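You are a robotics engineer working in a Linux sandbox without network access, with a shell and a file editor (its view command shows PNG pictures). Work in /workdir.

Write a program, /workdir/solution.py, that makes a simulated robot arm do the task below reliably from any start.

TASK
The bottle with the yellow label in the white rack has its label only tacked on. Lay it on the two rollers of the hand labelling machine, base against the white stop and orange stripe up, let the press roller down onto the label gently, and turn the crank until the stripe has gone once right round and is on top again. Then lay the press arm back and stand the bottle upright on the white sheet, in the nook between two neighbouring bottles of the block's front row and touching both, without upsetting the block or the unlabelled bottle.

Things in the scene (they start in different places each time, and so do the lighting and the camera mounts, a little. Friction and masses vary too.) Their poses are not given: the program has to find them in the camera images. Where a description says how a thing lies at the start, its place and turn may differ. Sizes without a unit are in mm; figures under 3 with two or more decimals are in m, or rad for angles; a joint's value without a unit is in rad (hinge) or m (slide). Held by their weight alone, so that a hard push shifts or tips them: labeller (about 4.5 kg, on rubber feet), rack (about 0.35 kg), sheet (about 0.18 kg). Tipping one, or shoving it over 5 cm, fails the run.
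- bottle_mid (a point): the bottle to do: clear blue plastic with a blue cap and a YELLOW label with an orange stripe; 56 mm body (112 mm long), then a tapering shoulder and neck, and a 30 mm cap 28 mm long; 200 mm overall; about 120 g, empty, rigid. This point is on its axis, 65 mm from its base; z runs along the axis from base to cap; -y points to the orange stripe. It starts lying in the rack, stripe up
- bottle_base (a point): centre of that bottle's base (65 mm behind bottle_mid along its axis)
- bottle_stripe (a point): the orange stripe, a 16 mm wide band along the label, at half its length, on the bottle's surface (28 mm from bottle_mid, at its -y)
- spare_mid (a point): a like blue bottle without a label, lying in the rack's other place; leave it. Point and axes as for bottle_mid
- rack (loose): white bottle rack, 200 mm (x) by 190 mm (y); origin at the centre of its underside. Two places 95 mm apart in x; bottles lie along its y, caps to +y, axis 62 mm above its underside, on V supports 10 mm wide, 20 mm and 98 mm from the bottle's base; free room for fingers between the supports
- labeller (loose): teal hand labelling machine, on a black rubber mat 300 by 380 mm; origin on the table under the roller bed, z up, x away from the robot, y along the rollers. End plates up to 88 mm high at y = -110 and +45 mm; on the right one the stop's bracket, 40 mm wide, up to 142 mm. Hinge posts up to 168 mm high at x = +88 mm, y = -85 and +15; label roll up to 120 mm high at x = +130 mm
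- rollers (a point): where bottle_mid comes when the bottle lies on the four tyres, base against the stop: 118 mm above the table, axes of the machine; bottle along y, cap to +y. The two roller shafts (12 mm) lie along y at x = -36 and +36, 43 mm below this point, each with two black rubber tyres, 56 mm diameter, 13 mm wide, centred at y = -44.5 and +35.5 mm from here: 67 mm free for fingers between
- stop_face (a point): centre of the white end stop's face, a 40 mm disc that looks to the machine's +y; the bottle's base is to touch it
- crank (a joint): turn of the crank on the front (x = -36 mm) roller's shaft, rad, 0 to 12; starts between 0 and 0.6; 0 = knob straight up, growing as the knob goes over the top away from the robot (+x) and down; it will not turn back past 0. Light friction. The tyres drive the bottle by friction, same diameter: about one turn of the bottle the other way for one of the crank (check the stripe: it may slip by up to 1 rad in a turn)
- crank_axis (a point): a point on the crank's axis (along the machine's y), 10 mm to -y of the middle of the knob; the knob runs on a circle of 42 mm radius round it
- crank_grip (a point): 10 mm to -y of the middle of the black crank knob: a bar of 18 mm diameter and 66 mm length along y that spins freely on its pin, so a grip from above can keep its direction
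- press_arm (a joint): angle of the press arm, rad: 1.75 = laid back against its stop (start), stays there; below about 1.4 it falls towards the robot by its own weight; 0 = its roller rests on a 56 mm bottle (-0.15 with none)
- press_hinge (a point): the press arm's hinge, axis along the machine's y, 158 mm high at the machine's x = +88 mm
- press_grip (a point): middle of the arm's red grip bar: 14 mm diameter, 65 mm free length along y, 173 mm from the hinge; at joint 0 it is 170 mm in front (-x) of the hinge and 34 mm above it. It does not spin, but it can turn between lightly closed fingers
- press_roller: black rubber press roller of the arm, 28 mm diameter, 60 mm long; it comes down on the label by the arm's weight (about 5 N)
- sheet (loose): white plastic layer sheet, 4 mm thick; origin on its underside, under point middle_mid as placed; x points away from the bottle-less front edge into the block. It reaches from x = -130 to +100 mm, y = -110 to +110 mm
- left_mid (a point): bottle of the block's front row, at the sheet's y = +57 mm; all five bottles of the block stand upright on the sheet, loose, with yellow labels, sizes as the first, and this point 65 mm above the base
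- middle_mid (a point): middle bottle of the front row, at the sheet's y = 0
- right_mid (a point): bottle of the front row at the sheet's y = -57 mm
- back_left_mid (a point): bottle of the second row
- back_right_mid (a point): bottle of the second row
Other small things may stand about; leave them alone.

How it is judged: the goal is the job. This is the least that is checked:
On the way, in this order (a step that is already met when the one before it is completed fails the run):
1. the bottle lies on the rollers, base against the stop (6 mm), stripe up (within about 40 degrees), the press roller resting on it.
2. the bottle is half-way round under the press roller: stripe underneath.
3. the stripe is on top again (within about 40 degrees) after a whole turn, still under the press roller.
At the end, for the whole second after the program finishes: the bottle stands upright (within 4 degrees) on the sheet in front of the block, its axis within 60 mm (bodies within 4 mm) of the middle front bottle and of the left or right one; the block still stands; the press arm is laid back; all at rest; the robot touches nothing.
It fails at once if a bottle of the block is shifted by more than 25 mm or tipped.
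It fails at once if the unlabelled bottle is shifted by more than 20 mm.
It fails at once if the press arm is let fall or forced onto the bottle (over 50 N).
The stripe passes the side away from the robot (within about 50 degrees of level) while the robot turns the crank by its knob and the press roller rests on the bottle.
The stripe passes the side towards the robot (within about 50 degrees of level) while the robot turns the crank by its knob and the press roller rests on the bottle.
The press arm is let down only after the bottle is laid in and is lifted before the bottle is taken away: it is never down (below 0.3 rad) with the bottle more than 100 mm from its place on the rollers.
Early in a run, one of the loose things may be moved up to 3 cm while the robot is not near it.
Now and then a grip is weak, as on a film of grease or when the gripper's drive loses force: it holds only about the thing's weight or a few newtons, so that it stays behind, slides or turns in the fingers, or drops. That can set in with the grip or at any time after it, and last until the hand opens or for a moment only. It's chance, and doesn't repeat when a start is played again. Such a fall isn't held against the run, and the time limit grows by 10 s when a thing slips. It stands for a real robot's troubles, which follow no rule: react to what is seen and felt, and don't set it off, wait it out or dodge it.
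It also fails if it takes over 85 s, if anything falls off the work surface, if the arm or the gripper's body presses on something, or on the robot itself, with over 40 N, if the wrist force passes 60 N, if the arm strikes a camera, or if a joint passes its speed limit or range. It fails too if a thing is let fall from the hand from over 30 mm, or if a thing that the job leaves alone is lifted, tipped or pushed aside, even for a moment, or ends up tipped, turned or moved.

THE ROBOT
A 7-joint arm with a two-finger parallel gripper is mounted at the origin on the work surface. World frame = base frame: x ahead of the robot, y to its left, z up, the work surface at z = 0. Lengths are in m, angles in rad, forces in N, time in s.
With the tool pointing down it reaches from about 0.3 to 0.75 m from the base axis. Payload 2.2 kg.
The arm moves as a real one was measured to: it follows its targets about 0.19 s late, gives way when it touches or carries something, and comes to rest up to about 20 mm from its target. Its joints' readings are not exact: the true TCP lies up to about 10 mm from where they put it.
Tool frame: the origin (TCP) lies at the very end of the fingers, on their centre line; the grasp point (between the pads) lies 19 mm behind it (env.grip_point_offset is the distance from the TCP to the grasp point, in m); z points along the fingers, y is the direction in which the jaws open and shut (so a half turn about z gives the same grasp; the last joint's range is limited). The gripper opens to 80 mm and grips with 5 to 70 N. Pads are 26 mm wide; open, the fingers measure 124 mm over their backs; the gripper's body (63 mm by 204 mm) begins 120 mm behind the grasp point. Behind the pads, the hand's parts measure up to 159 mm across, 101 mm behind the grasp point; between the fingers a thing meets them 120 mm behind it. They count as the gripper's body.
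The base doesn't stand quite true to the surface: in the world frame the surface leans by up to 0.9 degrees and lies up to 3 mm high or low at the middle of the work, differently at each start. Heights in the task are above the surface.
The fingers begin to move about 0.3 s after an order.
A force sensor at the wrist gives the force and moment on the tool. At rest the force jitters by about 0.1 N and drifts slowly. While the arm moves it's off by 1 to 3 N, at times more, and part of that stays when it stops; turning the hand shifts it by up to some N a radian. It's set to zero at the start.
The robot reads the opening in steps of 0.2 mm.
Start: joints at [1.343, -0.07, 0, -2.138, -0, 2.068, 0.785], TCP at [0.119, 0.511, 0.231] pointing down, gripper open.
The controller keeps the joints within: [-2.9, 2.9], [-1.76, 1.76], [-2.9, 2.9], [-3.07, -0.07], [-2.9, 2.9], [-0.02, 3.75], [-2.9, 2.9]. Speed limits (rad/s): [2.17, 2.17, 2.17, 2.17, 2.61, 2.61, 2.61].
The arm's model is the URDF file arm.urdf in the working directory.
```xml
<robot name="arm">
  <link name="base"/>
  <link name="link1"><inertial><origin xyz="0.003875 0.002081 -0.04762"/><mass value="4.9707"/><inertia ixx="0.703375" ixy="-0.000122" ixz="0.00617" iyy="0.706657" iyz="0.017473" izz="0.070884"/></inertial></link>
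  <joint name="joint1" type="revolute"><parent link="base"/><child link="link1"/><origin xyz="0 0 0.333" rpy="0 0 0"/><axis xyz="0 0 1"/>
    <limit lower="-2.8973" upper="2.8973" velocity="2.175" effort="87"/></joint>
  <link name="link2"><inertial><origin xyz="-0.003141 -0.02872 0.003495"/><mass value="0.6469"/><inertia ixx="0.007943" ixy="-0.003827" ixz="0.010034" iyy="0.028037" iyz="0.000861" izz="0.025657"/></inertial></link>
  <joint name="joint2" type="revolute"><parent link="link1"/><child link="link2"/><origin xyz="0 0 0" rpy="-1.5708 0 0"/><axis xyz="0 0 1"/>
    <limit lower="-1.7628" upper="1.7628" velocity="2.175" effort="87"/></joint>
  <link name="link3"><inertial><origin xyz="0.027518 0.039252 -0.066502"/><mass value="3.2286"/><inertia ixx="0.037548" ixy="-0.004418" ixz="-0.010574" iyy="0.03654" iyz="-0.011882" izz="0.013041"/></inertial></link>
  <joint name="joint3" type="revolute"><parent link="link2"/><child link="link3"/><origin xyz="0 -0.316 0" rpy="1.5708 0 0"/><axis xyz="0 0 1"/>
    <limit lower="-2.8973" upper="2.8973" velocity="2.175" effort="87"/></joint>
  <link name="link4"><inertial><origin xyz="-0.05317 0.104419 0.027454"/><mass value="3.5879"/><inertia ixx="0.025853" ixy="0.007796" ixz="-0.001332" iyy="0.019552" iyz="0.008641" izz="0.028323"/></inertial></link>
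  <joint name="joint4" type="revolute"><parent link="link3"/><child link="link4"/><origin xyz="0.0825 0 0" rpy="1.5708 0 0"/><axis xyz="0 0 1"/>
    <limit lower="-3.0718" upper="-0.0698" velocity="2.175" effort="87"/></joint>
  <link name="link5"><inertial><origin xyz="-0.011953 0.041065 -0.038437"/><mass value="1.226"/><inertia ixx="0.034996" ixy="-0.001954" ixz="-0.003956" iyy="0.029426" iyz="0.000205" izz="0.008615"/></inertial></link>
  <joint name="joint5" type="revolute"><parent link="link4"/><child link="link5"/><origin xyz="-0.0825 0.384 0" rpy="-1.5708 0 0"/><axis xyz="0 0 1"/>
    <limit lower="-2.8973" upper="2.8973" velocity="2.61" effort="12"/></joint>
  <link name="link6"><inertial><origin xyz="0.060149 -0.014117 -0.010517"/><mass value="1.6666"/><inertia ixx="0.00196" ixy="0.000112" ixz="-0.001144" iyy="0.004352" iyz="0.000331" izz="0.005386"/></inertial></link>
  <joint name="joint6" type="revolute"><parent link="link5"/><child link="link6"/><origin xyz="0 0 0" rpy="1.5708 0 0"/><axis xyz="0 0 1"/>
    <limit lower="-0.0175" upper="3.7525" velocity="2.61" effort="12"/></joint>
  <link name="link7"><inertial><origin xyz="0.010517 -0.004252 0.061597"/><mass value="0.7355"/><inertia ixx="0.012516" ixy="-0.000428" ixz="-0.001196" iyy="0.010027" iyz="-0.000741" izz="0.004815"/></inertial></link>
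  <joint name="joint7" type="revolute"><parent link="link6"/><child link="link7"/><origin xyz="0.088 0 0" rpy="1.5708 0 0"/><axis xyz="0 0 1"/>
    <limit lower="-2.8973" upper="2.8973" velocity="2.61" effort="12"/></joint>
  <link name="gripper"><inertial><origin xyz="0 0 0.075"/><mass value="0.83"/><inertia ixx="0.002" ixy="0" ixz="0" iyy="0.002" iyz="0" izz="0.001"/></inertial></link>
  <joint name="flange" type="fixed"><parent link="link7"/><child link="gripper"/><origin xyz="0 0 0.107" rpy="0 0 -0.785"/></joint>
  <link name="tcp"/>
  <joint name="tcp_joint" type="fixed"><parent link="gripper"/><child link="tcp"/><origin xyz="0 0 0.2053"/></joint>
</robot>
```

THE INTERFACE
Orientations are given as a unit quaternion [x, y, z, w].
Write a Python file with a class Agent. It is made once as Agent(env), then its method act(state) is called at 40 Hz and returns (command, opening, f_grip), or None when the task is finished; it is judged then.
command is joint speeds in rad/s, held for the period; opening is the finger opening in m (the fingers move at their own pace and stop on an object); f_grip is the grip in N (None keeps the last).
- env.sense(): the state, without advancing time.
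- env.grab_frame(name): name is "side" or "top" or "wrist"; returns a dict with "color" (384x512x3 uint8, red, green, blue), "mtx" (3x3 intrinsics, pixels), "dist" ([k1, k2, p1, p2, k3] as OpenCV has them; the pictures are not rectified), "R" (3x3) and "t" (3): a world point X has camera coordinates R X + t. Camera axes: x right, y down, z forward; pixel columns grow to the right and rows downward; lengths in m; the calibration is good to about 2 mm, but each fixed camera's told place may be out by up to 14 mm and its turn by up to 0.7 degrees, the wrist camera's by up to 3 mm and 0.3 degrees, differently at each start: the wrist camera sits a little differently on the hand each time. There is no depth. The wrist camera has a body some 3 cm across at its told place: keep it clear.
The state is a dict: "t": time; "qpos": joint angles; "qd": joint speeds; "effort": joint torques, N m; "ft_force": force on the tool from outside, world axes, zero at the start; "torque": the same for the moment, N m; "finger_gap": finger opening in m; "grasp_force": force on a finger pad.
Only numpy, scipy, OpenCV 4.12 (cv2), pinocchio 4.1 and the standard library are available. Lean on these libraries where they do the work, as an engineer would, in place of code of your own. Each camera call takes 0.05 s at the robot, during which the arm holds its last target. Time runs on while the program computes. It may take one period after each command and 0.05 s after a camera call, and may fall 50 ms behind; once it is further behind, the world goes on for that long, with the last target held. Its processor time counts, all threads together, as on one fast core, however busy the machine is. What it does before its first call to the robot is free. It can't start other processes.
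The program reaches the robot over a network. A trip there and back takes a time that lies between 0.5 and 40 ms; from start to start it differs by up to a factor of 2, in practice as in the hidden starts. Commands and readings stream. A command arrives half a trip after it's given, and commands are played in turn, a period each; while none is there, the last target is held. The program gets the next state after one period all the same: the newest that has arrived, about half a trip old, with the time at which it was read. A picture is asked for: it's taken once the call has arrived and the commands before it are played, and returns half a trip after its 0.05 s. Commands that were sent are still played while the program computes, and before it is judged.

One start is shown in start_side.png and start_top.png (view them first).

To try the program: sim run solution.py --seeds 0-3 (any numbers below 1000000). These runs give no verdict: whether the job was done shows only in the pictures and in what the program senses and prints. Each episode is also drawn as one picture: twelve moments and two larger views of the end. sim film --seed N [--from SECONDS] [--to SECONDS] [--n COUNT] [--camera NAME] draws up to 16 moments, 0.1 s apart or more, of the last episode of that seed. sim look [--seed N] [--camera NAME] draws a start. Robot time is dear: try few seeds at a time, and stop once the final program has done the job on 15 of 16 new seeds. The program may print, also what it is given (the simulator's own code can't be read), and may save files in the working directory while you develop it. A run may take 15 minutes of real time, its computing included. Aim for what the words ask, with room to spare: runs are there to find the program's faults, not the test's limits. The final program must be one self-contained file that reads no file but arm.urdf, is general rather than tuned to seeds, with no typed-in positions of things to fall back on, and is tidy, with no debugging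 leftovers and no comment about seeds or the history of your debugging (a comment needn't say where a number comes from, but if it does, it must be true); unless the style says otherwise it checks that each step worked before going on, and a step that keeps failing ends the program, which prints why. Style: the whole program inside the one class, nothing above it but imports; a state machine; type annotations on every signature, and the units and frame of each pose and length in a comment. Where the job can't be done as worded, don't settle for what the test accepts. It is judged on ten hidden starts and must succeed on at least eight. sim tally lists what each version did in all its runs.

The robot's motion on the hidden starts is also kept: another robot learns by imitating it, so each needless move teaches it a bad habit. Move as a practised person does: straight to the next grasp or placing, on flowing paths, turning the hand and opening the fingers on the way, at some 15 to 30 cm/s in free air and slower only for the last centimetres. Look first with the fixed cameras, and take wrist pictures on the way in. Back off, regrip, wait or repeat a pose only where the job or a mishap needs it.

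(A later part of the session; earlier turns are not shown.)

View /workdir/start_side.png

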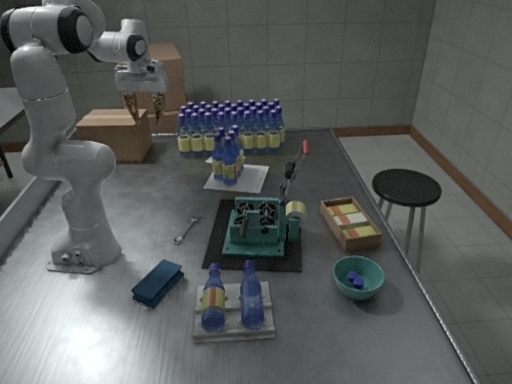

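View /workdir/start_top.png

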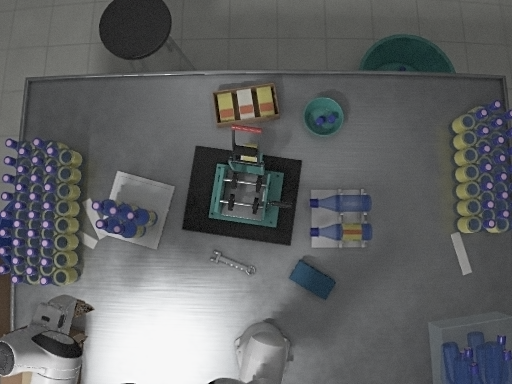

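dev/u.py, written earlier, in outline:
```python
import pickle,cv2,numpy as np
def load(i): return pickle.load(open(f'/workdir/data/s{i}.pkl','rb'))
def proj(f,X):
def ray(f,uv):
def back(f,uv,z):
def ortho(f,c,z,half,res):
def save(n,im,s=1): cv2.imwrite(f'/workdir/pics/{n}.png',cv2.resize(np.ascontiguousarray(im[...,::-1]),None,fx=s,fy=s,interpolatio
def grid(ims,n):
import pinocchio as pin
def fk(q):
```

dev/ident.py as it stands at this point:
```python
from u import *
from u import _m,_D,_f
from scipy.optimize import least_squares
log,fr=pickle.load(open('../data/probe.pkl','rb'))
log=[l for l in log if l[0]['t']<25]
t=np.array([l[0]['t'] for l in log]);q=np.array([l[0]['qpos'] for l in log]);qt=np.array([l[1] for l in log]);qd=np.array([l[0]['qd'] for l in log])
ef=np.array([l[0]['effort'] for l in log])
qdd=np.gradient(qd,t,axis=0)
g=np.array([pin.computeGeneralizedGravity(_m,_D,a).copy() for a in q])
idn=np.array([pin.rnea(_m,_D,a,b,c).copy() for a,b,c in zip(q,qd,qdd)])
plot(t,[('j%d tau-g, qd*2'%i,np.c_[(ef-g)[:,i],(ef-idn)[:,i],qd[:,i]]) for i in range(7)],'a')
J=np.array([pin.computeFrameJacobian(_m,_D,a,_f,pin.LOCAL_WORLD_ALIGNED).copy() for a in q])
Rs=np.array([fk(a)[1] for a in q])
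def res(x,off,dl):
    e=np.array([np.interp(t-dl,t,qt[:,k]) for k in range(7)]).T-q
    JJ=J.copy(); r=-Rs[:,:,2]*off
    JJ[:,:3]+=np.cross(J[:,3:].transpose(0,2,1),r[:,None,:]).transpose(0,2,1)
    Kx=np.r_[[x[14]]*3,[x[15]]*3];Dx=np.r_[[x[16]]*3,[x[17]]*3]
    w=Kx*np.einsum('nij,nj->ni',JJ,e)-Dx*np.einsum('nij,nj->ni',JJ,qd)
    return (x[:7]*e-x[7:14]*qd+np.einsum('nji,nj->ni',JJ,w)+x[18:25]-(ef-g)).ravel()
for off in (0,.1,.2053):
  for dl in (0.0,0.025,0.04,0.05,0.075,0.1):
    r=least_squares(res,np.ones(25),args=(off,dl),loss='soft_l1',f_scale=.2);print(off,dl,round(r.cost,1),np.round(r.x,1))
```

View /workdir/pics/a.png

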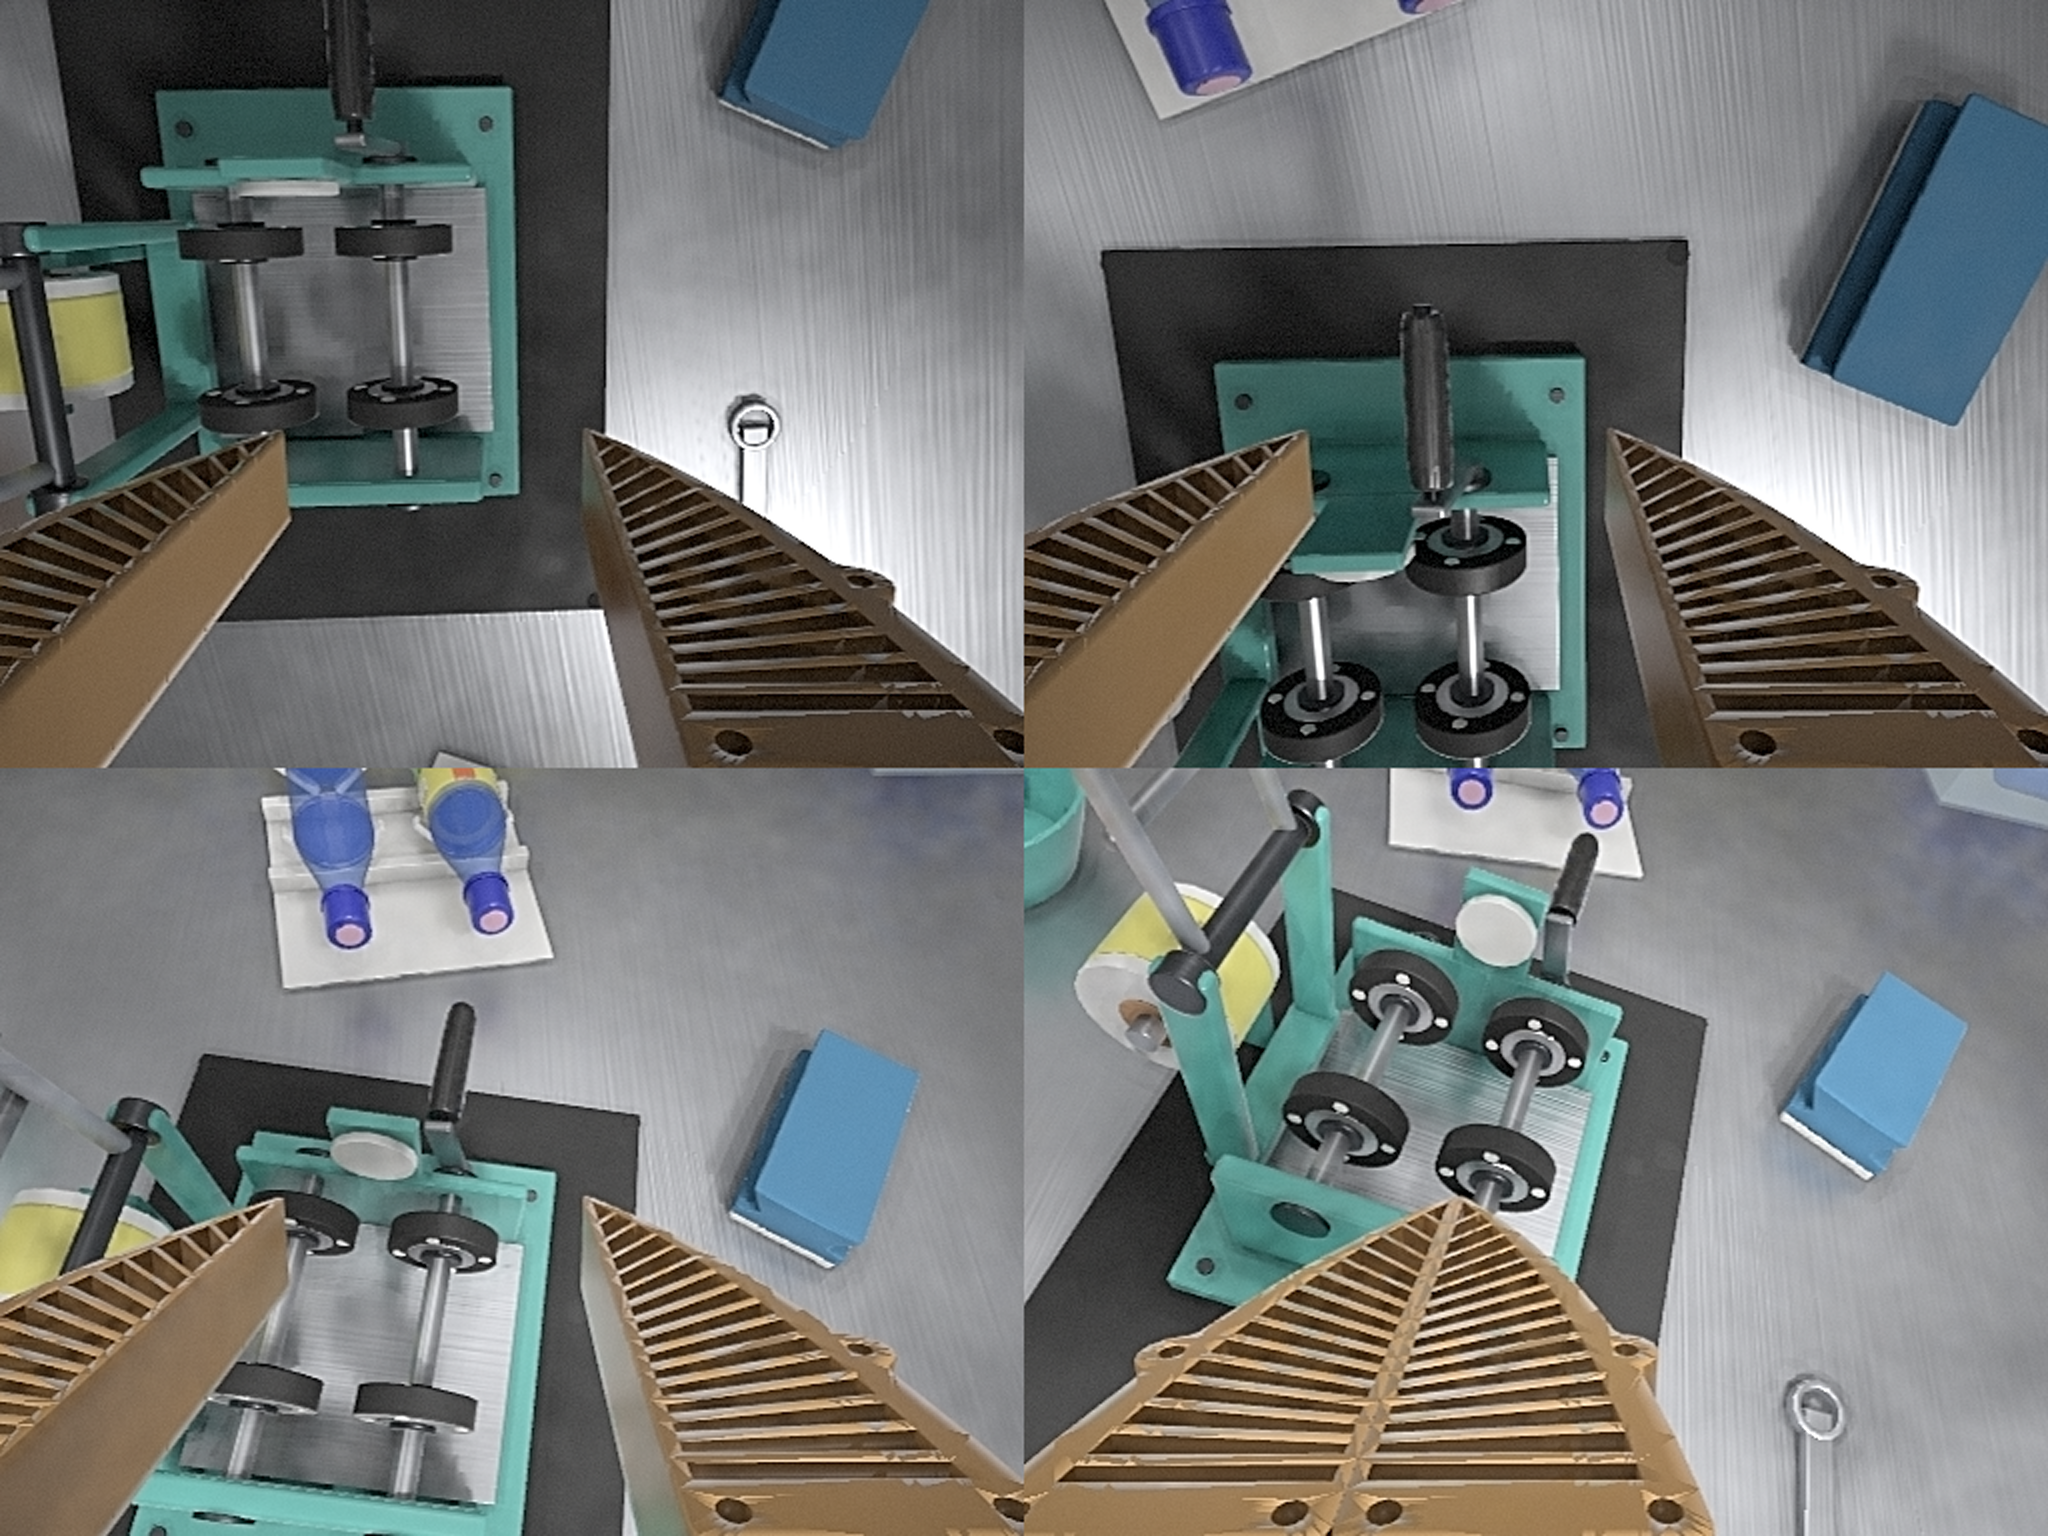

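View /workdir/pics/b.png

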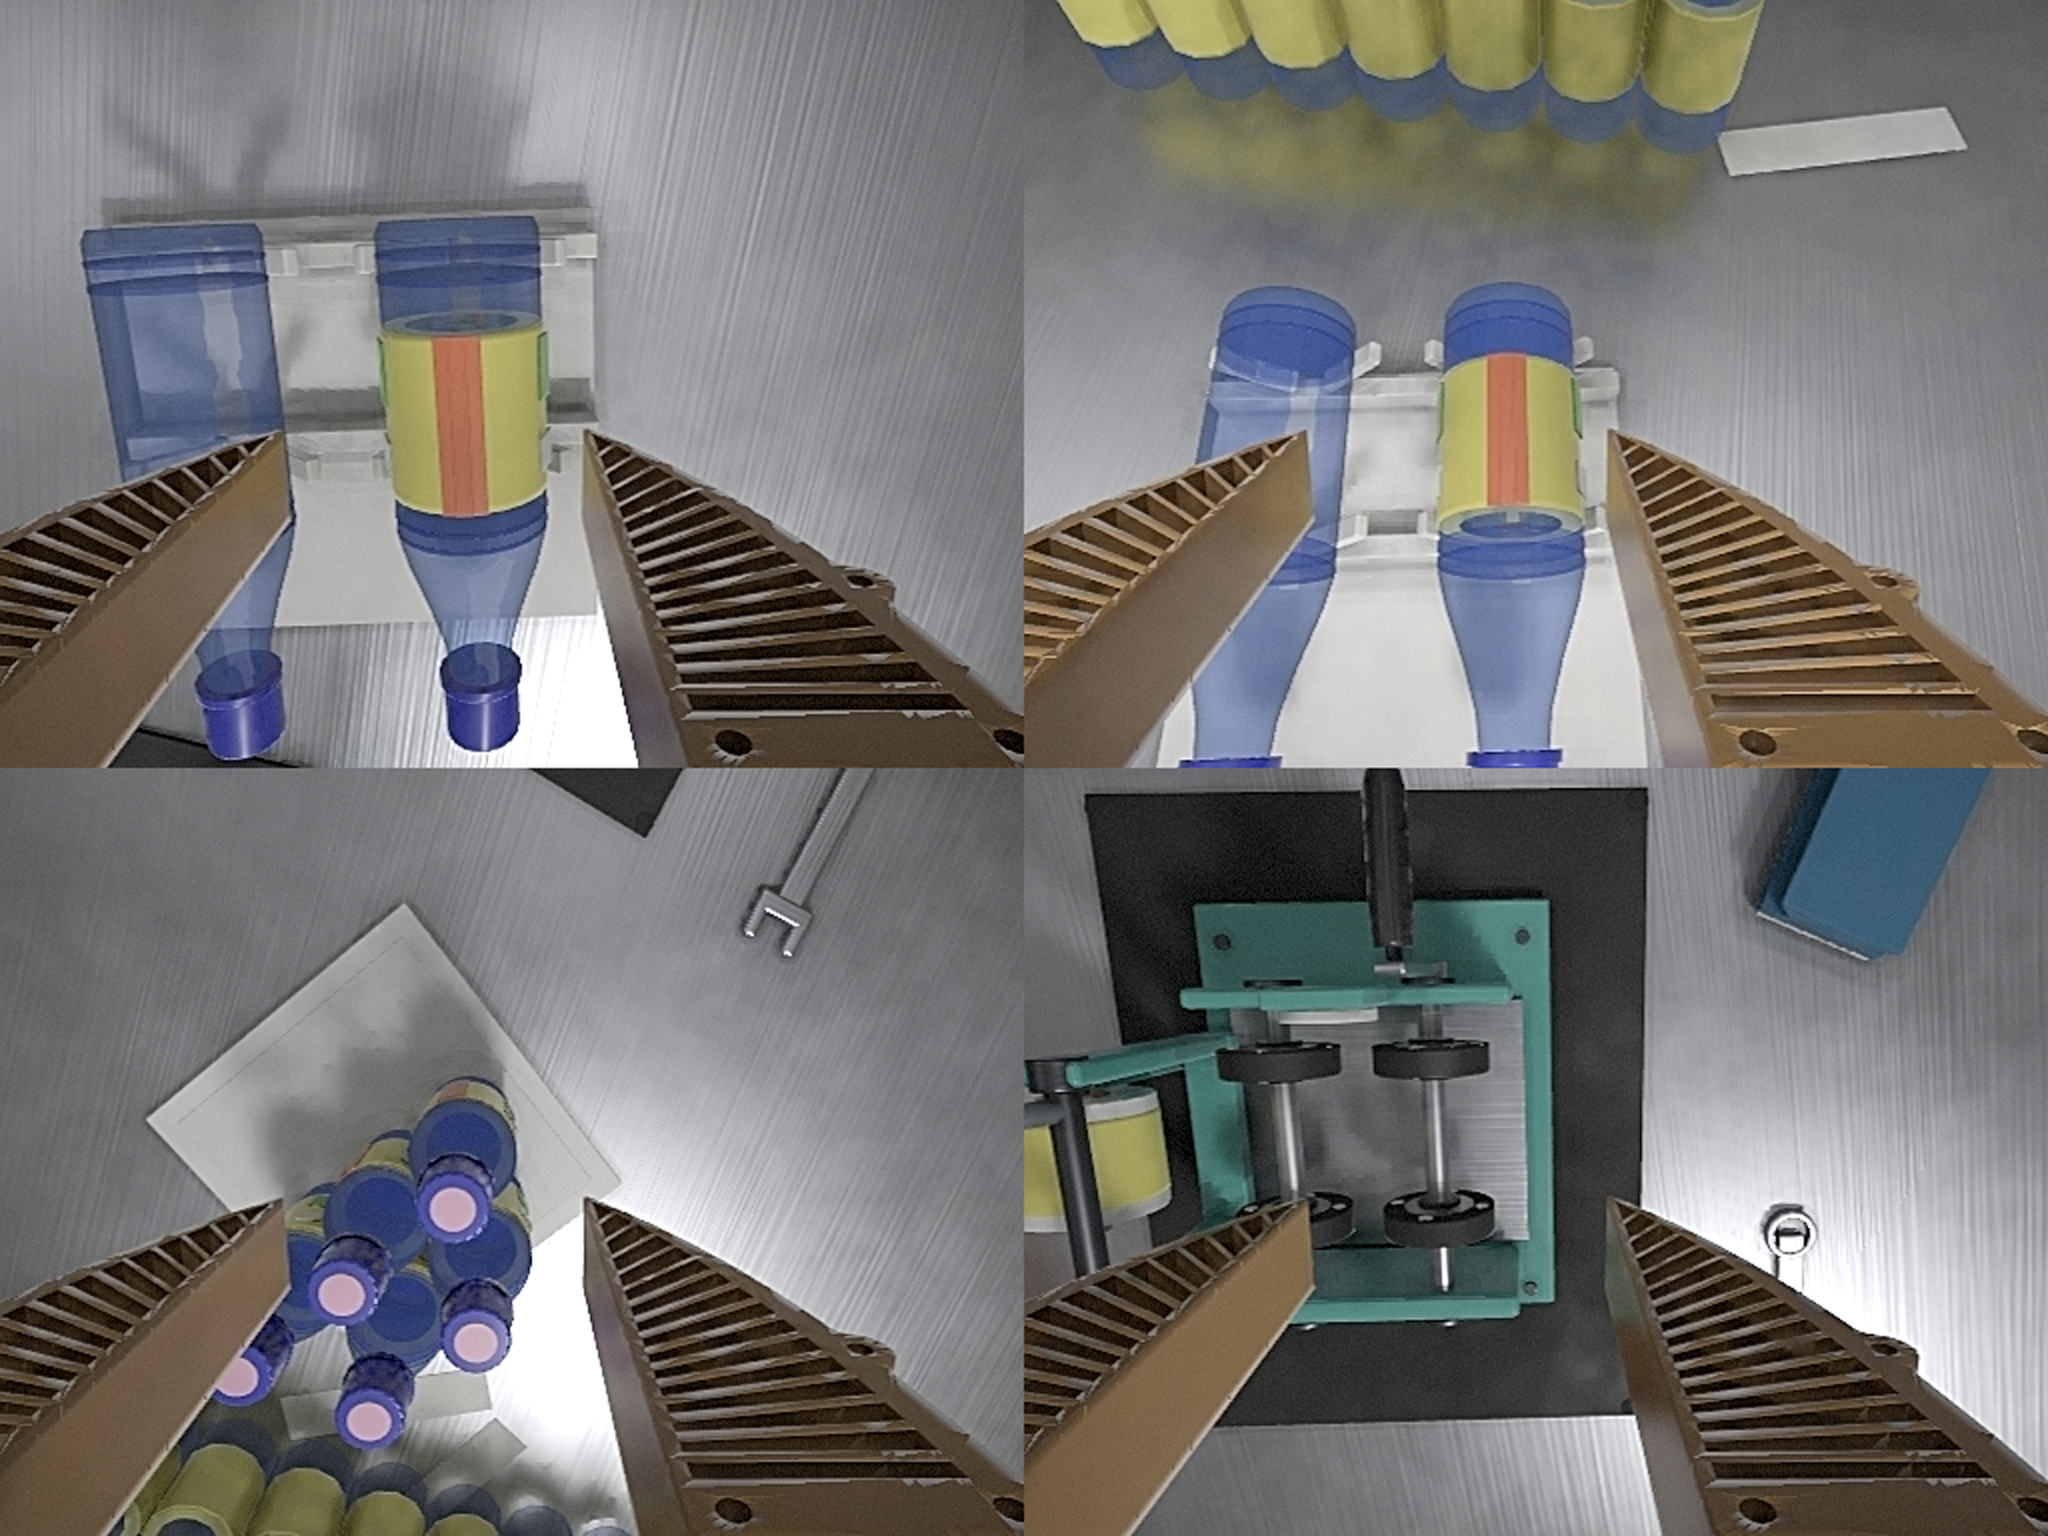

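```bash
cd /workdir/dev; cat > tri.py <<'E'
from u import *
W=pickle.load(open('../data/W.pkl','rb'))
def tri(obs):
    A=np.zeros((3,3));b=np.zeros(3)
    for i,(u,v) in obs.items():
        o,d=ray(W[i],[(u+.5)/2-.5,(v+.5)/2-.5]);d=d[0]/np.linalg.norm(d);P=np.eye(3)-np.outer(d,d);A+=P;b+=P@o
    X=np.linalg.solve(A,b)
    return X,[np.round(proj(W[i],X)*2+.5-np.array(uv),1).tolist() for i,uv in obs.items()]
P=dict(baseBR={7:(157,90),9:(191,362),8:(170,137)},baseFR={7:(512,86),9:(560,353),8:(524,131),17:(556,405),19:(604,272)},baseFL={7:(518,494),9:(562,747),8:(530,534)},
matBR={9:(79,251),17:(203,286),8:(62,26)},matFR={9:(663,240),17:(639,346),19:(683,252),8:(623,20)},disc={17:(373,387),19:(472,164),7:(287,191),8:(303,252)},
knobO={9:(399,312),17:(462,243),19:(561,76)},knobI={9:(408,482),17:(445,343),19:(541,143),7:(351,115),8:(368,172)},
epR_F={7:(472,176),8:(488,225),9:(524,497),19:(597,238)},epR_B={7:(140,178),8:(156,231),17:(238,382),19:(330,150)},
brF={9:(381,560),17:(419,350),19:(524,124)},
str0={13:(456,337),15:(485,352)},str1={13:(465,516),15:(483,503)},base={13:(457,222),15:(483,315)})
X={k:tri(v) for k,v in P.items()}
ex=X['matBR'][0]-X['matFR'][0];print(np.linalg.norm(ex));ex/=np.linalg.norm(ex);ey=X['baseFL'][0]-X['baseFR'][0];ey-=ex*(ex@ey);ey/=np.linalg.norm(ey);R=np.c_[ex,ey,np.cross(ex,ey)];print(R)
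o=X['disc'][0]-R@np.array([0,-.1,.118]);print(o)
for k,(x,e) in X.items(): print(k,x,R.T@(x-o)*1e3,e)
print(np.linalg.norm(X['str0'][0]-X['str1'][0]),np.linalg.norm(X['str0'][0][:2]-X['base'][0][:2]))
E
python3 tri.py
```

```text
0.30020388409901183
[[ 0.9914  0.131   0.0003]
 [-0.131   0.9914 -0.0051]
 [-0.001   0.005   1.    ]]
[ 0.5191 -0.0148  0.0065]
baseBR [ 0.5876 -0.183   0.0208] [  89.8733 -157.7497   15.207 ] [[4.4, 0.9], [-8.0, 0.7], [3.3, -0.6]]
baseFR [ 0.4027 -0.159   0.0169] [ -96.5212 -158.157    11.1764] [[-1.6, -0.7], [-11.2, 0.8], [-2.6, -0.8], [4.0, -1.6], [7.4, 4.7]]
baseFL [0.4312 0.0744 0.0181] [-98.8627  77.0154  11.1764] [[4.5, -0.7], [-6.7, 1.2], [1.9, -0.4]]
matBR [ 0.6388 -0.2478  0.0048] [ 149.141  -215.3328   -0.4594] [[-12.2, -2.5], [7.7, 2.5], [0.8, 3.4]]
matFR [ 0.3411 -0.2085  0.0051] [-151.0629 -215.3328   -0.4594] [[-10.7, -1.2], [3.7, 1.4], [6.3, 0.8], [-3.1, -0.1]]
disc [ 0.506  -0.1145  0.124 ] [  -0. -100.  118.] [[2.3, 2.3], [5.7, 3.1], [-4.0, 0.3], [-7.4, -2.2]]
knobO [ 0.4649 -0.2035  0.1207] [ -29.1844 -193.6254  115.1566] [[-19.1, -0.5], [3.7, 0.7], [7.5, 4.4]]
knobI [ 0.4718 -0.1399  0.1246] [ -30.6075 -129.6252  118.7911] [[-16.3, -0.7], [4.7, 0.3], [8.2, 4.8], [0.8, -1.0], [-3.4, 1.9]]
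epR_F [ 0.4287 -0.113   0.0936] [ -76.8943 -108.7613   87.603 ] [[-0.7, -5.1], [-4.8, -0.6], [-9.9, 2.9], [10.9, 6.5]]
epR_B [ 0.5796 -0.133   0.0917] [  75.403  -108.8088   85.8191] [[-4.7, -0.5], [-8.0, -0.3], [1.2, 0.4], [7.2, 5.8]]
brF [ 0.4832 -0.1212  0.1489] [ -21.7634 -109.4753  142.9882] [[-22.1, 0.2], [3.5, 2.0], [11.4, 5.4]]
str0 [ 0.4642 -0.4793  0.0919] [   6.3199 -467.2335   87.834 ] [[-7.4, -0.2], [5.9, 0.4]]
str1 [ 0.453  -0.4202  0.0917] [ -12.5527 -410.1112   87.2653] [[-8.2, 0.0], [7.8, 0.4]]
base [ 0.4717 -0.5131  0.0628] [  18.1847 -499.9433   58.8314] [[-9.4, -0.2], [7.2, 0.5]]
0.06016186957541199 0.034647786468708544
```

```bash
cd /workdir/dev; cat > fit0.py <<'E'
from u import *
from scipy.optimize import least_squares
import itertools
MIX=dict(teal=(-1,.8,.2),dark=(-.33,-.33,-.33),white=(.8,0,0),yellow=(.5,.5,-1),orange=(1,-1,0),blue=(-.5,-.5,1),pink=(1,0,0))
def box(x,y,z): return np.array(list(itertools.product(x,y,z)),float)*1e-3
def rod(x,z,r,ys,n=24):
    a=np.arange(n)*2*np.pi/n
    return np.vstack([np.c_[x+r*np.cos(a),np.full(n,y),z+r*np.sin(a)] for y in ys])*1e-3
def fmask(f,gap):
    m=np.zeros((384,512),np.uint8)
    Rc=np.array([[0,-.9745,-.2246],[1,0,0],[0,-.2246,.9745]]);c=np.array([.065,.0224,-.1848])
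    g=dict(f);g['R']=Rc.T;g['t']=-Rc.T@c
    for s in (-1,1):
        V=np.vstack([box((-14,14),(s*(gap*500-3),s*(gap*500+4)),(3,)),box((-17,17),(s*(gap*500-3),s*(gap*500+42)),(-105,))])
        cv2.fillConvexPoly(m,cv2.convexHull(proj(g,V).astype(np.int32)),1)
    return m
def edges(parts,T,f,reach,mask=None,thr=10):
    out=[];img=f['color'].astype(np.float32)
    for k,(ch,V) in enumerate(parts):
        uv=proj(f,V@T[:3,:3].T+T[:3,3]);h=cv2.convexHull(uv.astype(np.float32),returnPoints=False).ravel();h2=np.roll(h,-1)
        d=uv[h2]-uv[h];L=np.linalg.norm(d,axis=1);cum=np.r_[0,np.cumsum(L)];s=np.arange(1.5,cum[-1],4.);i=np.searchsorted(cum,s)-1;a=((s-cum[i])/L[i])[:,None]
        X=V[h[i]]*(1-a)+V[h2[i]]*a;n=np.c_[d[i,1],-d[i,0]]/L[i,None];p=proj(f,X@T[:3,:3].T+T[:3,3])
        ok=(p>3).all(1)&(p<(508,380)).all(1)
        if mask is not None: ok[ok]=mask[p[ok,1].astype(int),p[ok,0].astype(int)]==0
        if not ok.any(): continue
        X,n,p,i,a=X[ok],n[ok],p[ok],i[ok],a[ok];o=np.arange(-reach-2,reach+3)
        S=(p[:,None]+o[None,:,None]*n[:,None]).astype(np.float32);I=cv2.remap(img,S[...,0],S[...,1],cv2.INTER_LINEAR,borderMode=cv2.BORDER_REPLICATE)@np.array(MIX[ch])
        G=I[:,:-2]-I[:,2:];j=G[:,1:-1].argmax(1)+1;r=np.arange(len(j));g0,g1,g2=G[r,j-1],G[r,j],G[r,j+1]
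        good=(g1>thr)&(g1>=g0)&(g1>=g2);off=o[j+1]+.5*(g0-g2)/np.minimum(g0-2*g1+g2,-1e-3)
        out.append(np.c_[X,n,p+off[:,None]*n,np.full(len(j),k),h[i],h2[i],a][good])
    return np.vstack(out)
def mv(T,x):
    U=T.copy();U[:3,:3]=pin.exp3(x[3:])@T[:3,:3];U[:3,3]+=x[:3];return U
def fit(parts,T,f,sig,mask=None,reaches=(12,6,3,3)):
    x=np.zeros(6);sig=np.array(sig)
    for rc in reaches:
        E=edges(parts,mv(T,x),f,rc,mask)
        def res(x):
            U=mv(T,x);r=((proj(f,E[:,:3]@U[:3,:3].T+U[:3,3])-E[:,5:7])*E[:,3:5]).sum(1)/(rc/4)
            return np.r_[np.sign(r)*np.sqrt(np.log1p(r*r))*.5,x/sig]
        x=least_squares(res,x,method='lm',x_scale=sig).x
    return mv(T,x),E
def draw(parts,T,f,E=None,s=2):
    im=cv2.resize(f['color'],None,fx=s,fy=s,interpolation=cv2.INTER_CUBIC)
    for ch,V in parts:
        uv=(proj(f,V@T[:3,:3].T+T[:3,3])+.5)*s-.5;cv2.polylines(im,[cv2.convexHull((uv*16).astype(np.int32))],True,(255,0,0),1,cv2.LINE_AA,4)
    if E is not None:
        for p in E[:,5:7]: cv2.circle(im,tuple(((p+.5)*s).astype(int)),1,(255,255,0),-1)
    return im
def mach(g):
    return [('dark',box((g[0],g[1]),(g[2],g[3]),(0,g[4]))),('teal',box((g[5],g[6]),(g[7],g[8]),(g[4],g[9]))),
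     ('teal',box((-g[10],g[10]),(-110-g[11],-110+g[11]),(g[9],88))),('teal',box((-g[10],g[10]),(45-g[11],45+g[11]),(g[9],88))),('teal',box((-20,20),(-110-g[11],-110+g[11]),(88,142))),
     ('white',rod(0,118,20,(-100,-105)))]+[('dark',rod(x,75,28,(y-6.5,y+6.5))) for x in (-36,36) for y in (-79.5,.5)]
if __name__=='__main__':
    W=pickle.load(open('../data/W.pkl','rb'))
    g=np.array([-150,150,-215,165,2,-96,90,-158,77,12,76,4.])
    T0=pin.SE3(pin.exp3(np.array([0,0,-.131])),np.array([.519,-.0148,.0065])).homogeneous
    idx=[5,6,7,8,9,10,17,18,19];gaps={18:.05,19:0};Ts={i:T0 for i in idx}
    for it in range(4):
        Es={}
        for i in idx: Ts[i],Es[i]=fit(mach(g),Ts[i],W[i],[.02,.02,.02,.03,.03,.1],fmask(W[i],gaps.get(i,.08)),(12,6,3,3) if it==0 else (4,3))
        def res(x):
            P=mach(x[:12]);out=[]
            for k,i in enumerate(idx):
                E=Es[i];U=mv(Ts[i],x[12+6*k:18+6*k]*1e-3);X=np.zeros((len(E),3))
                for j,(c,V) in enumerate(P):
                    m=E[:,7]==j;X[m]=V[E[m,8].astype(int)]*(1-E[m,10:])+V[E[m,9].astype(int)]*E[m,10:]
                out.append(((proj(W[i],X@U[:3,:3].T+U[:3,3])-E[:,5:7])*E[:,3:5]).sum(1))
            return np.concatenate(out)
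        r=least_squares(res,np.r_[g,np.zeros(6*len(idx))],loss='cauchy',f_scale=.5,max_nfev=15);g=r.x[:12];print(g.round(1),np.median(abs(r.fun)))
        for k,i in enumerate(idx): Ts[i]=mv(Ts[i],r.x[12+6*k:18+6*k]*1e-3)
    for i in idx: print(i,(Ts[i]@[0,-.035,.118,1])[:3]*1e3,np.degrees(pin.log3(Ts[i][:3,:3])),len(Es[i]))
    save('a',grid([draw(mach(g),Ts[i],W[i],Es[i]) for i in (7,9,17,19)],2))
E
python3 fit0.py
```

View /workdir/pics/a.png

```text
[-150.7  149.8 -215.6  165.8    2.5  -96.   607.7 -157.4   78.    14.8   74.3    3.9] 0.19149054621250167
[ -150.6   150.   -215.6   165.8     2.7   -95.9 -2578.8  -157.2    77.9    15.     74.2     3.9] 0.18464167440938503
[ -150.8   150.4  -215.8   166.3     1.8  -409.8 -4291.8  -156.7  2061.9     9.5    74.3     3.9] 0.19766034661973472
[    -150.8      150.4     -215.8      166.3        1.8   909675.  -2534245.    562509.5  -302101.9       10.1       74.3        3.9] 0.19496768891920196
5 [515.694  -51.3128 124.2004] [-0.6975 -0.791  -7.9098] 284
6 [515.0548 -50.7895 123.7996] [-0.7637 -0.7541 -7.9069] 317
7 [512.6006 -48.4243 122.8147] [-0.667  -0.556  -7.6861] 374
8 [511.8132 -47.887  122.0862] [-0.6922 -0.4682 -7.6297] 466
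9 [507.3878 -46.6244 119.9391] [-0.5473 -0.3141 -7.4138] 309
10 [504.5338 -46.3086 117.82  ] [-0.5754 -0.2755 -7.5638] 218
17 [515.6698 -48.8129 120.2051] [-0.682  -0.7874 -7.3471] 298
18 [516.0781 -47.5965 123.5543] [-0.3404 -0.7099 -7.407 ] 332
19 [518.01   -47.1343 124.8091] [-0.2487 -0.8744 -7.457 ] 400
```

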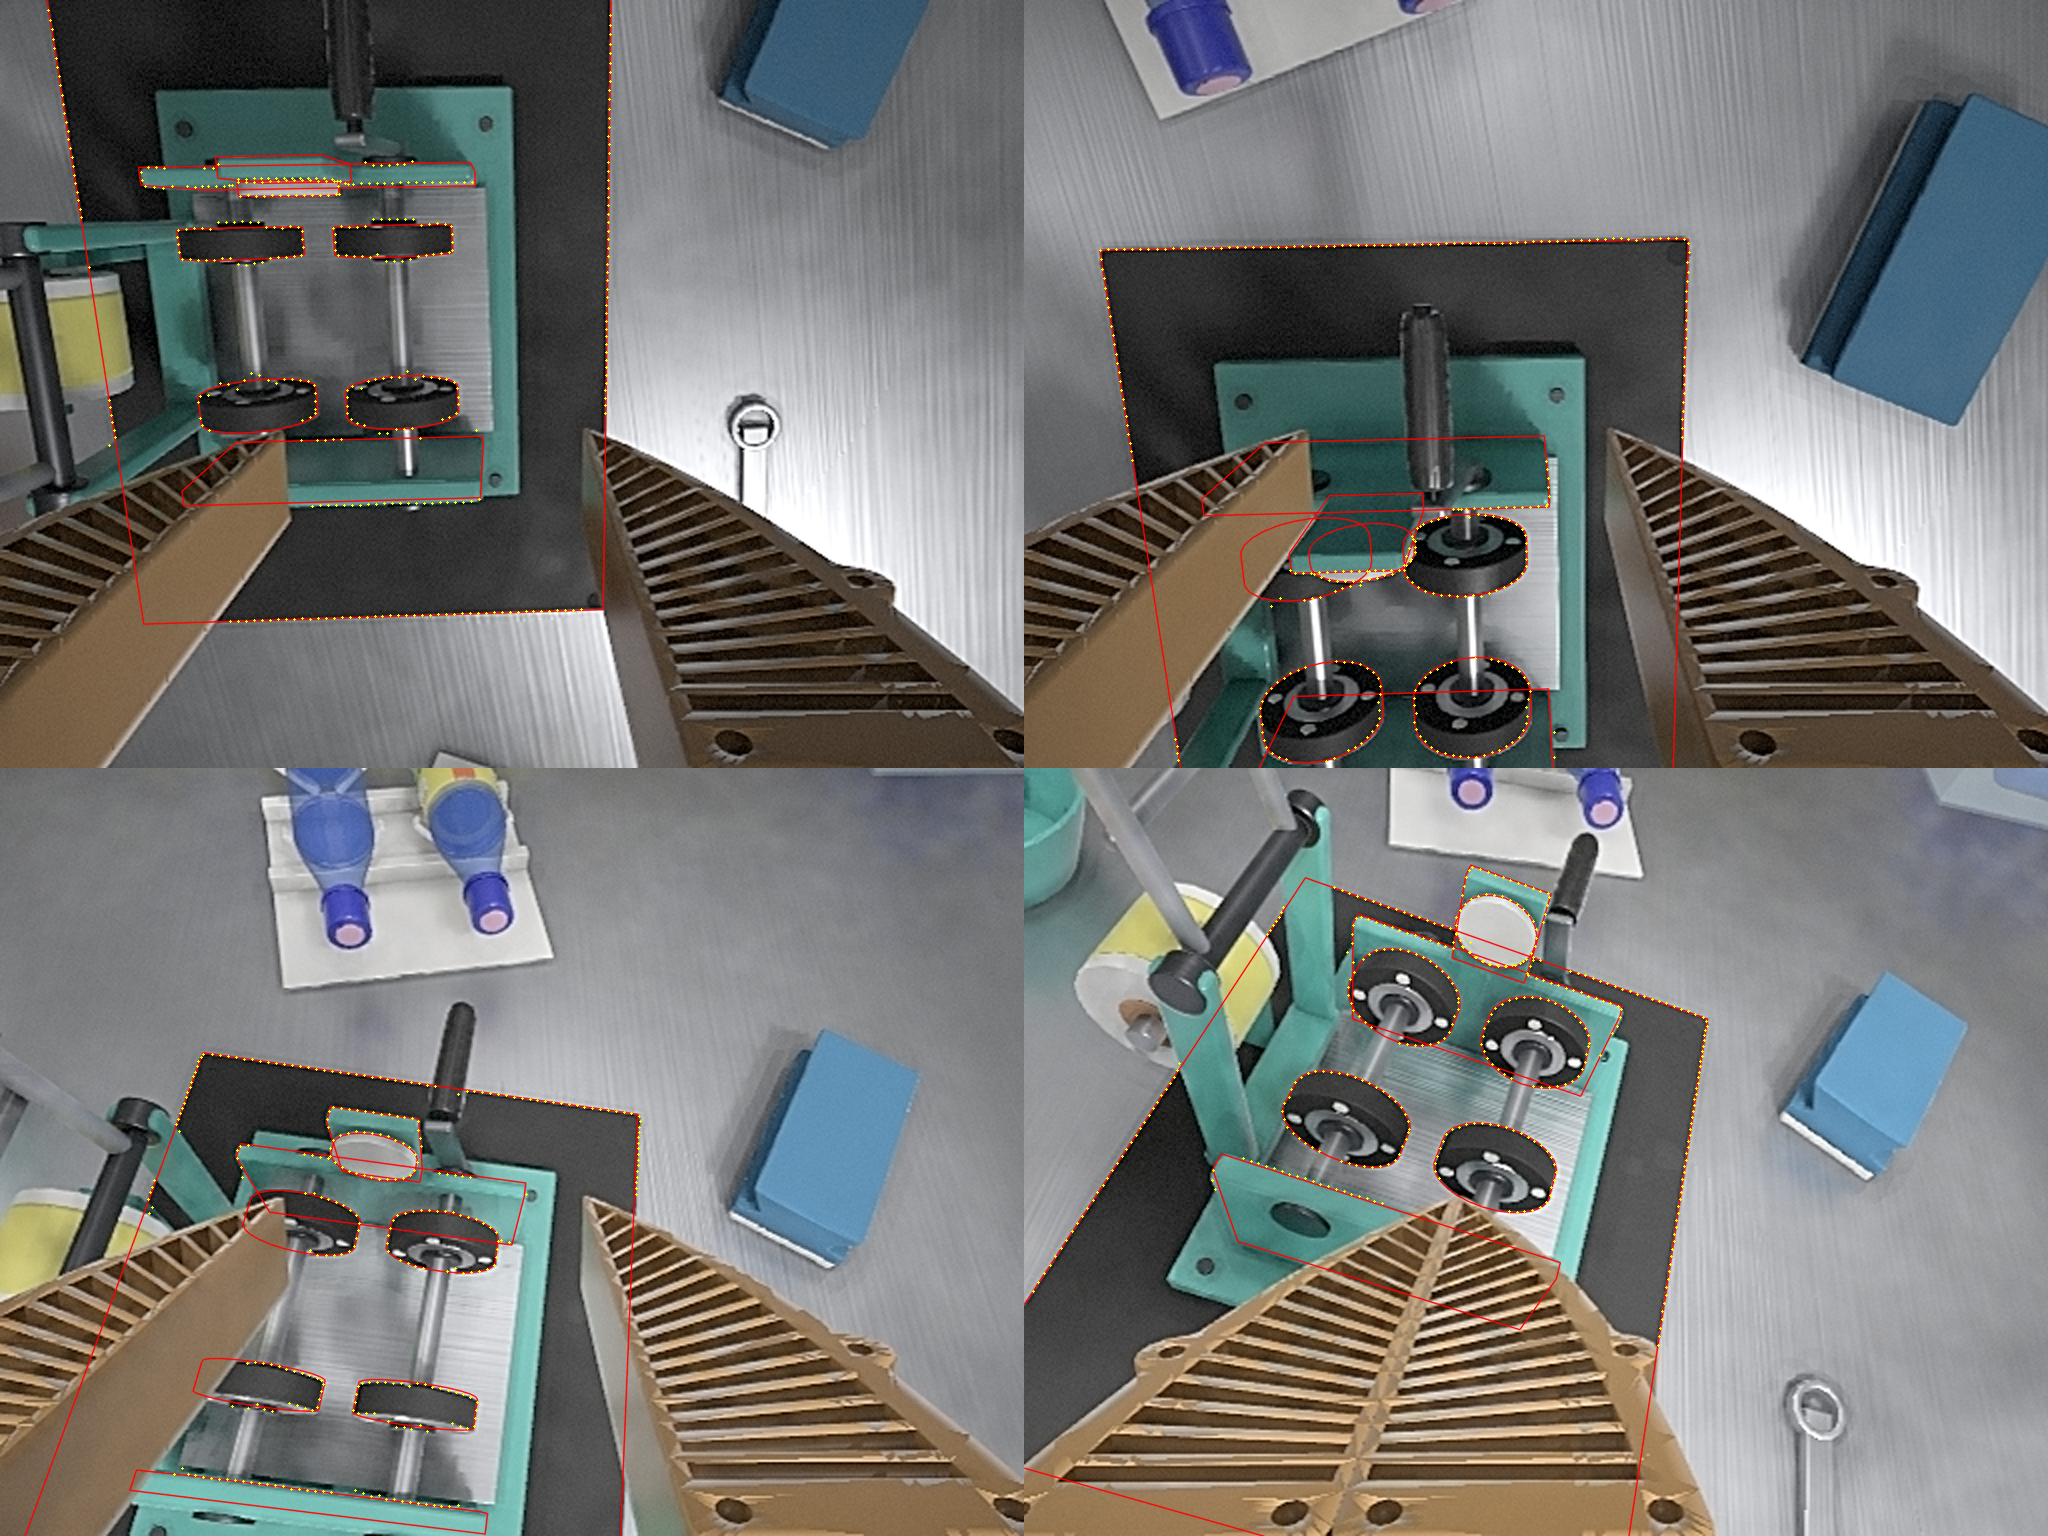

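```bash
cd /workdir/dev; sed -i 's/g=np.array(\[-150,150,-215,165,2,-96,90,-158,77,12,76,4.\])/g=np.array([-150,150,-215,165,2,-96,96,-158,78,15,74,4.])/; s/return np.concatenate(out)/return np.concatenate(out+[(x[:12]-g)*.1])/' fit0.py; cat >> fit0.py <<'E'
    log,fr=pickle.load(open('../data/probe.pkl','rb'));Q=[f[0]['qpos'] for f in fr if f[1][0]=='w']
    def H(q): p,R=fk(q);return pin.SE3(R,p).homogeneous
    for use in (1,0):
      def res(x):
        out=[]
        for i in idx:
            Th=H(Q[i]);rel=np.linalg.inv(Th)@Ts[i];U=H(Q[i]+x[:7])@mv(np.eye(4),x[7:13])@rel;V=mv(T0,x[13:19])
            out.append(np.r_[((U-V)@[0,-.035,.118,1])[:3]*1e3,np.degrees(pin.log3(U[:3,:3]@V[:3,:3].T))*5])
        return np.r_[np.concatenate(out),x[:7]/.015*.4,x[7:10]/.002*.4*(1 if use else 100),x[10:13]/.003*.4*(1 if use else 100)]
      r=least_squares(res,np.zeros(19));print(r.x*1e3);print(r.fun[:54].reshape(-1,6).round(2));print((mv(T0,r.x[13:19])@[0,-.035,.118,1]),np.degrees(pin.log3(mv(T0,r.x[13:19])[:3,:3])))
    for c in ('top','side'):
        f=load(0)[c];T,E=fit(mach(g),T0,f,[.02,.02,.02,.03,.03,.1],None,(6,4,3,2));print(c,T@[0,-.035,.118,1],np.degrees(pin.log3(T[:3,:3])))
E
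python3 fit0.py
```

```text
[-150.7  149.9 -215.7  166.     2.6  -96.    94.5 -157.3   78.1   15.1   74.3    3.9] 0.19413470602929192
[-150.7  150.  -215.7  166.     2.7  -95.9   94.4 -157.2   78.1   15.4   74.3    3.9] 0.18041125454408954
[-150.7  149.9 -215.7  165.9    2.9  -95.9   94.3 -157.2   78.    15.7   74.3    3.8] 0.17570143606491656
[-150.7  149.9 -215.8  165.8    2.9  -95.9   94.3 -157.2   78.    15.7   74.3    3.8] 0.17619885596630405
5 [515.6602 -51.2721 124.3546] [-0.7066 -0.7919 -7.9098] 378
6 [515.0127 -50.7981 123.7074] [-0.7392 -0.7618 -7.8975] 416
7 [512.6626 -48.4569 122.6601] [-0.7041 -0.5125 -7.674 ] 501
8 [511.7835 -47.835  121.5604] [-0.7153 -0.4917 -7.6271] 570
9 [507.5256 -46.3385 119.4493] [-0.588  -0.3692 -7.5008] 411
10 [504.5758 -46.3078 118.0008] [-0.5141 -0.2968 -7.593 ] 277
17 [515.5364 -48.01   122.7154] [-0.3087 -0.6925 -7.4418] 374
18 [516.0576 -47.6379 123.8401] [-0.0993 -0.7705 -7.4071] 390
19 [518.0187 -47.5366 124.4406] [-0.0601 -0.9111 -7.436 ] 459
[  0.0001   1.4707  -2.1861   3.6992  23.2176  -6.5765   4.7268   3.4713  -1.5339  -1.5427  -0.5012   0.405    0.1891  -0.9984   4.5672  -0.4694   9.017   -6.1132
 -20.4854]
[[-0.02 -0.14 -0.01 -0.17  0.48  0.1 ]
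 [-0.03  0.03 -0.28 -0.31  0.4  -0.02]
 [ 0.3   0.02  0.3  -0.25  0.68  0.05]
 [ 0.25  0.42 -0.22 -0.3   0.45  0.18]
 [-0.16 -0.12  0.11 -0.11 -0.36  0.1 ]
 [-0.48 -0.06  0.25  0.12 -0.91 -0.29]
 [ 0.11 -0.06 -0.55  0.05  0.01 -0.06]
 [ 0.01  0.08  0.25  0.82 -0.25  0.06]
 [ 0.02 -0.17  0.14  0.15 -0.49 -0.13]]
[ 0.512  -0.0459  0.1237  1.    ] [ 0.539  -0.316  -8.6794]
[  0.0001   1.5172  -3.4146   7.4937  19.7235  -7.987    6.7016   0.0061  -0.0006  -0.0028  -0.0004  -0.0001   0.      -0.3459   5.5178  -0.7443   6.5722  -9.5208
 -21.8889]
[[ 0.27  0.25  0.82 -0.13  0.52 -0.12]
 [ 0.22  0.42  0.51 -0.31  0.47 -0.21]
 [ 0.47  0.57  0.88 -0.29  0.87  0.02]
 [ 0.39  0.95  0.27 -0.36  0.68  0.16]
 [-0.29  0.32  0.14 -0.28  0.09  0.19]
 [-1.17  0.12 -0.08 -0.1  -0.3  -0.2 ]
 [ 0.37 -0.87 -1.38  0.14 -0.45  0.01]
 [ 0.12 -0.72 -0.55  0.95 -0.76  0.15]
 [-0.37 -1.03 -0.62  0.39 -1.13  0.01]]
[ 0.5122 -0.0446  0.1235  1.    ] [ 0.4118 -0.5202 -8.7598]
top [ 0.5095 -0.0254  0.123   1.    ] [ 0.8026  0.1487 -8.8657]
side [ 0.5018 -0.0189  0.1107  1.    ] [-0.4244  1.1955 -7.8256]
```

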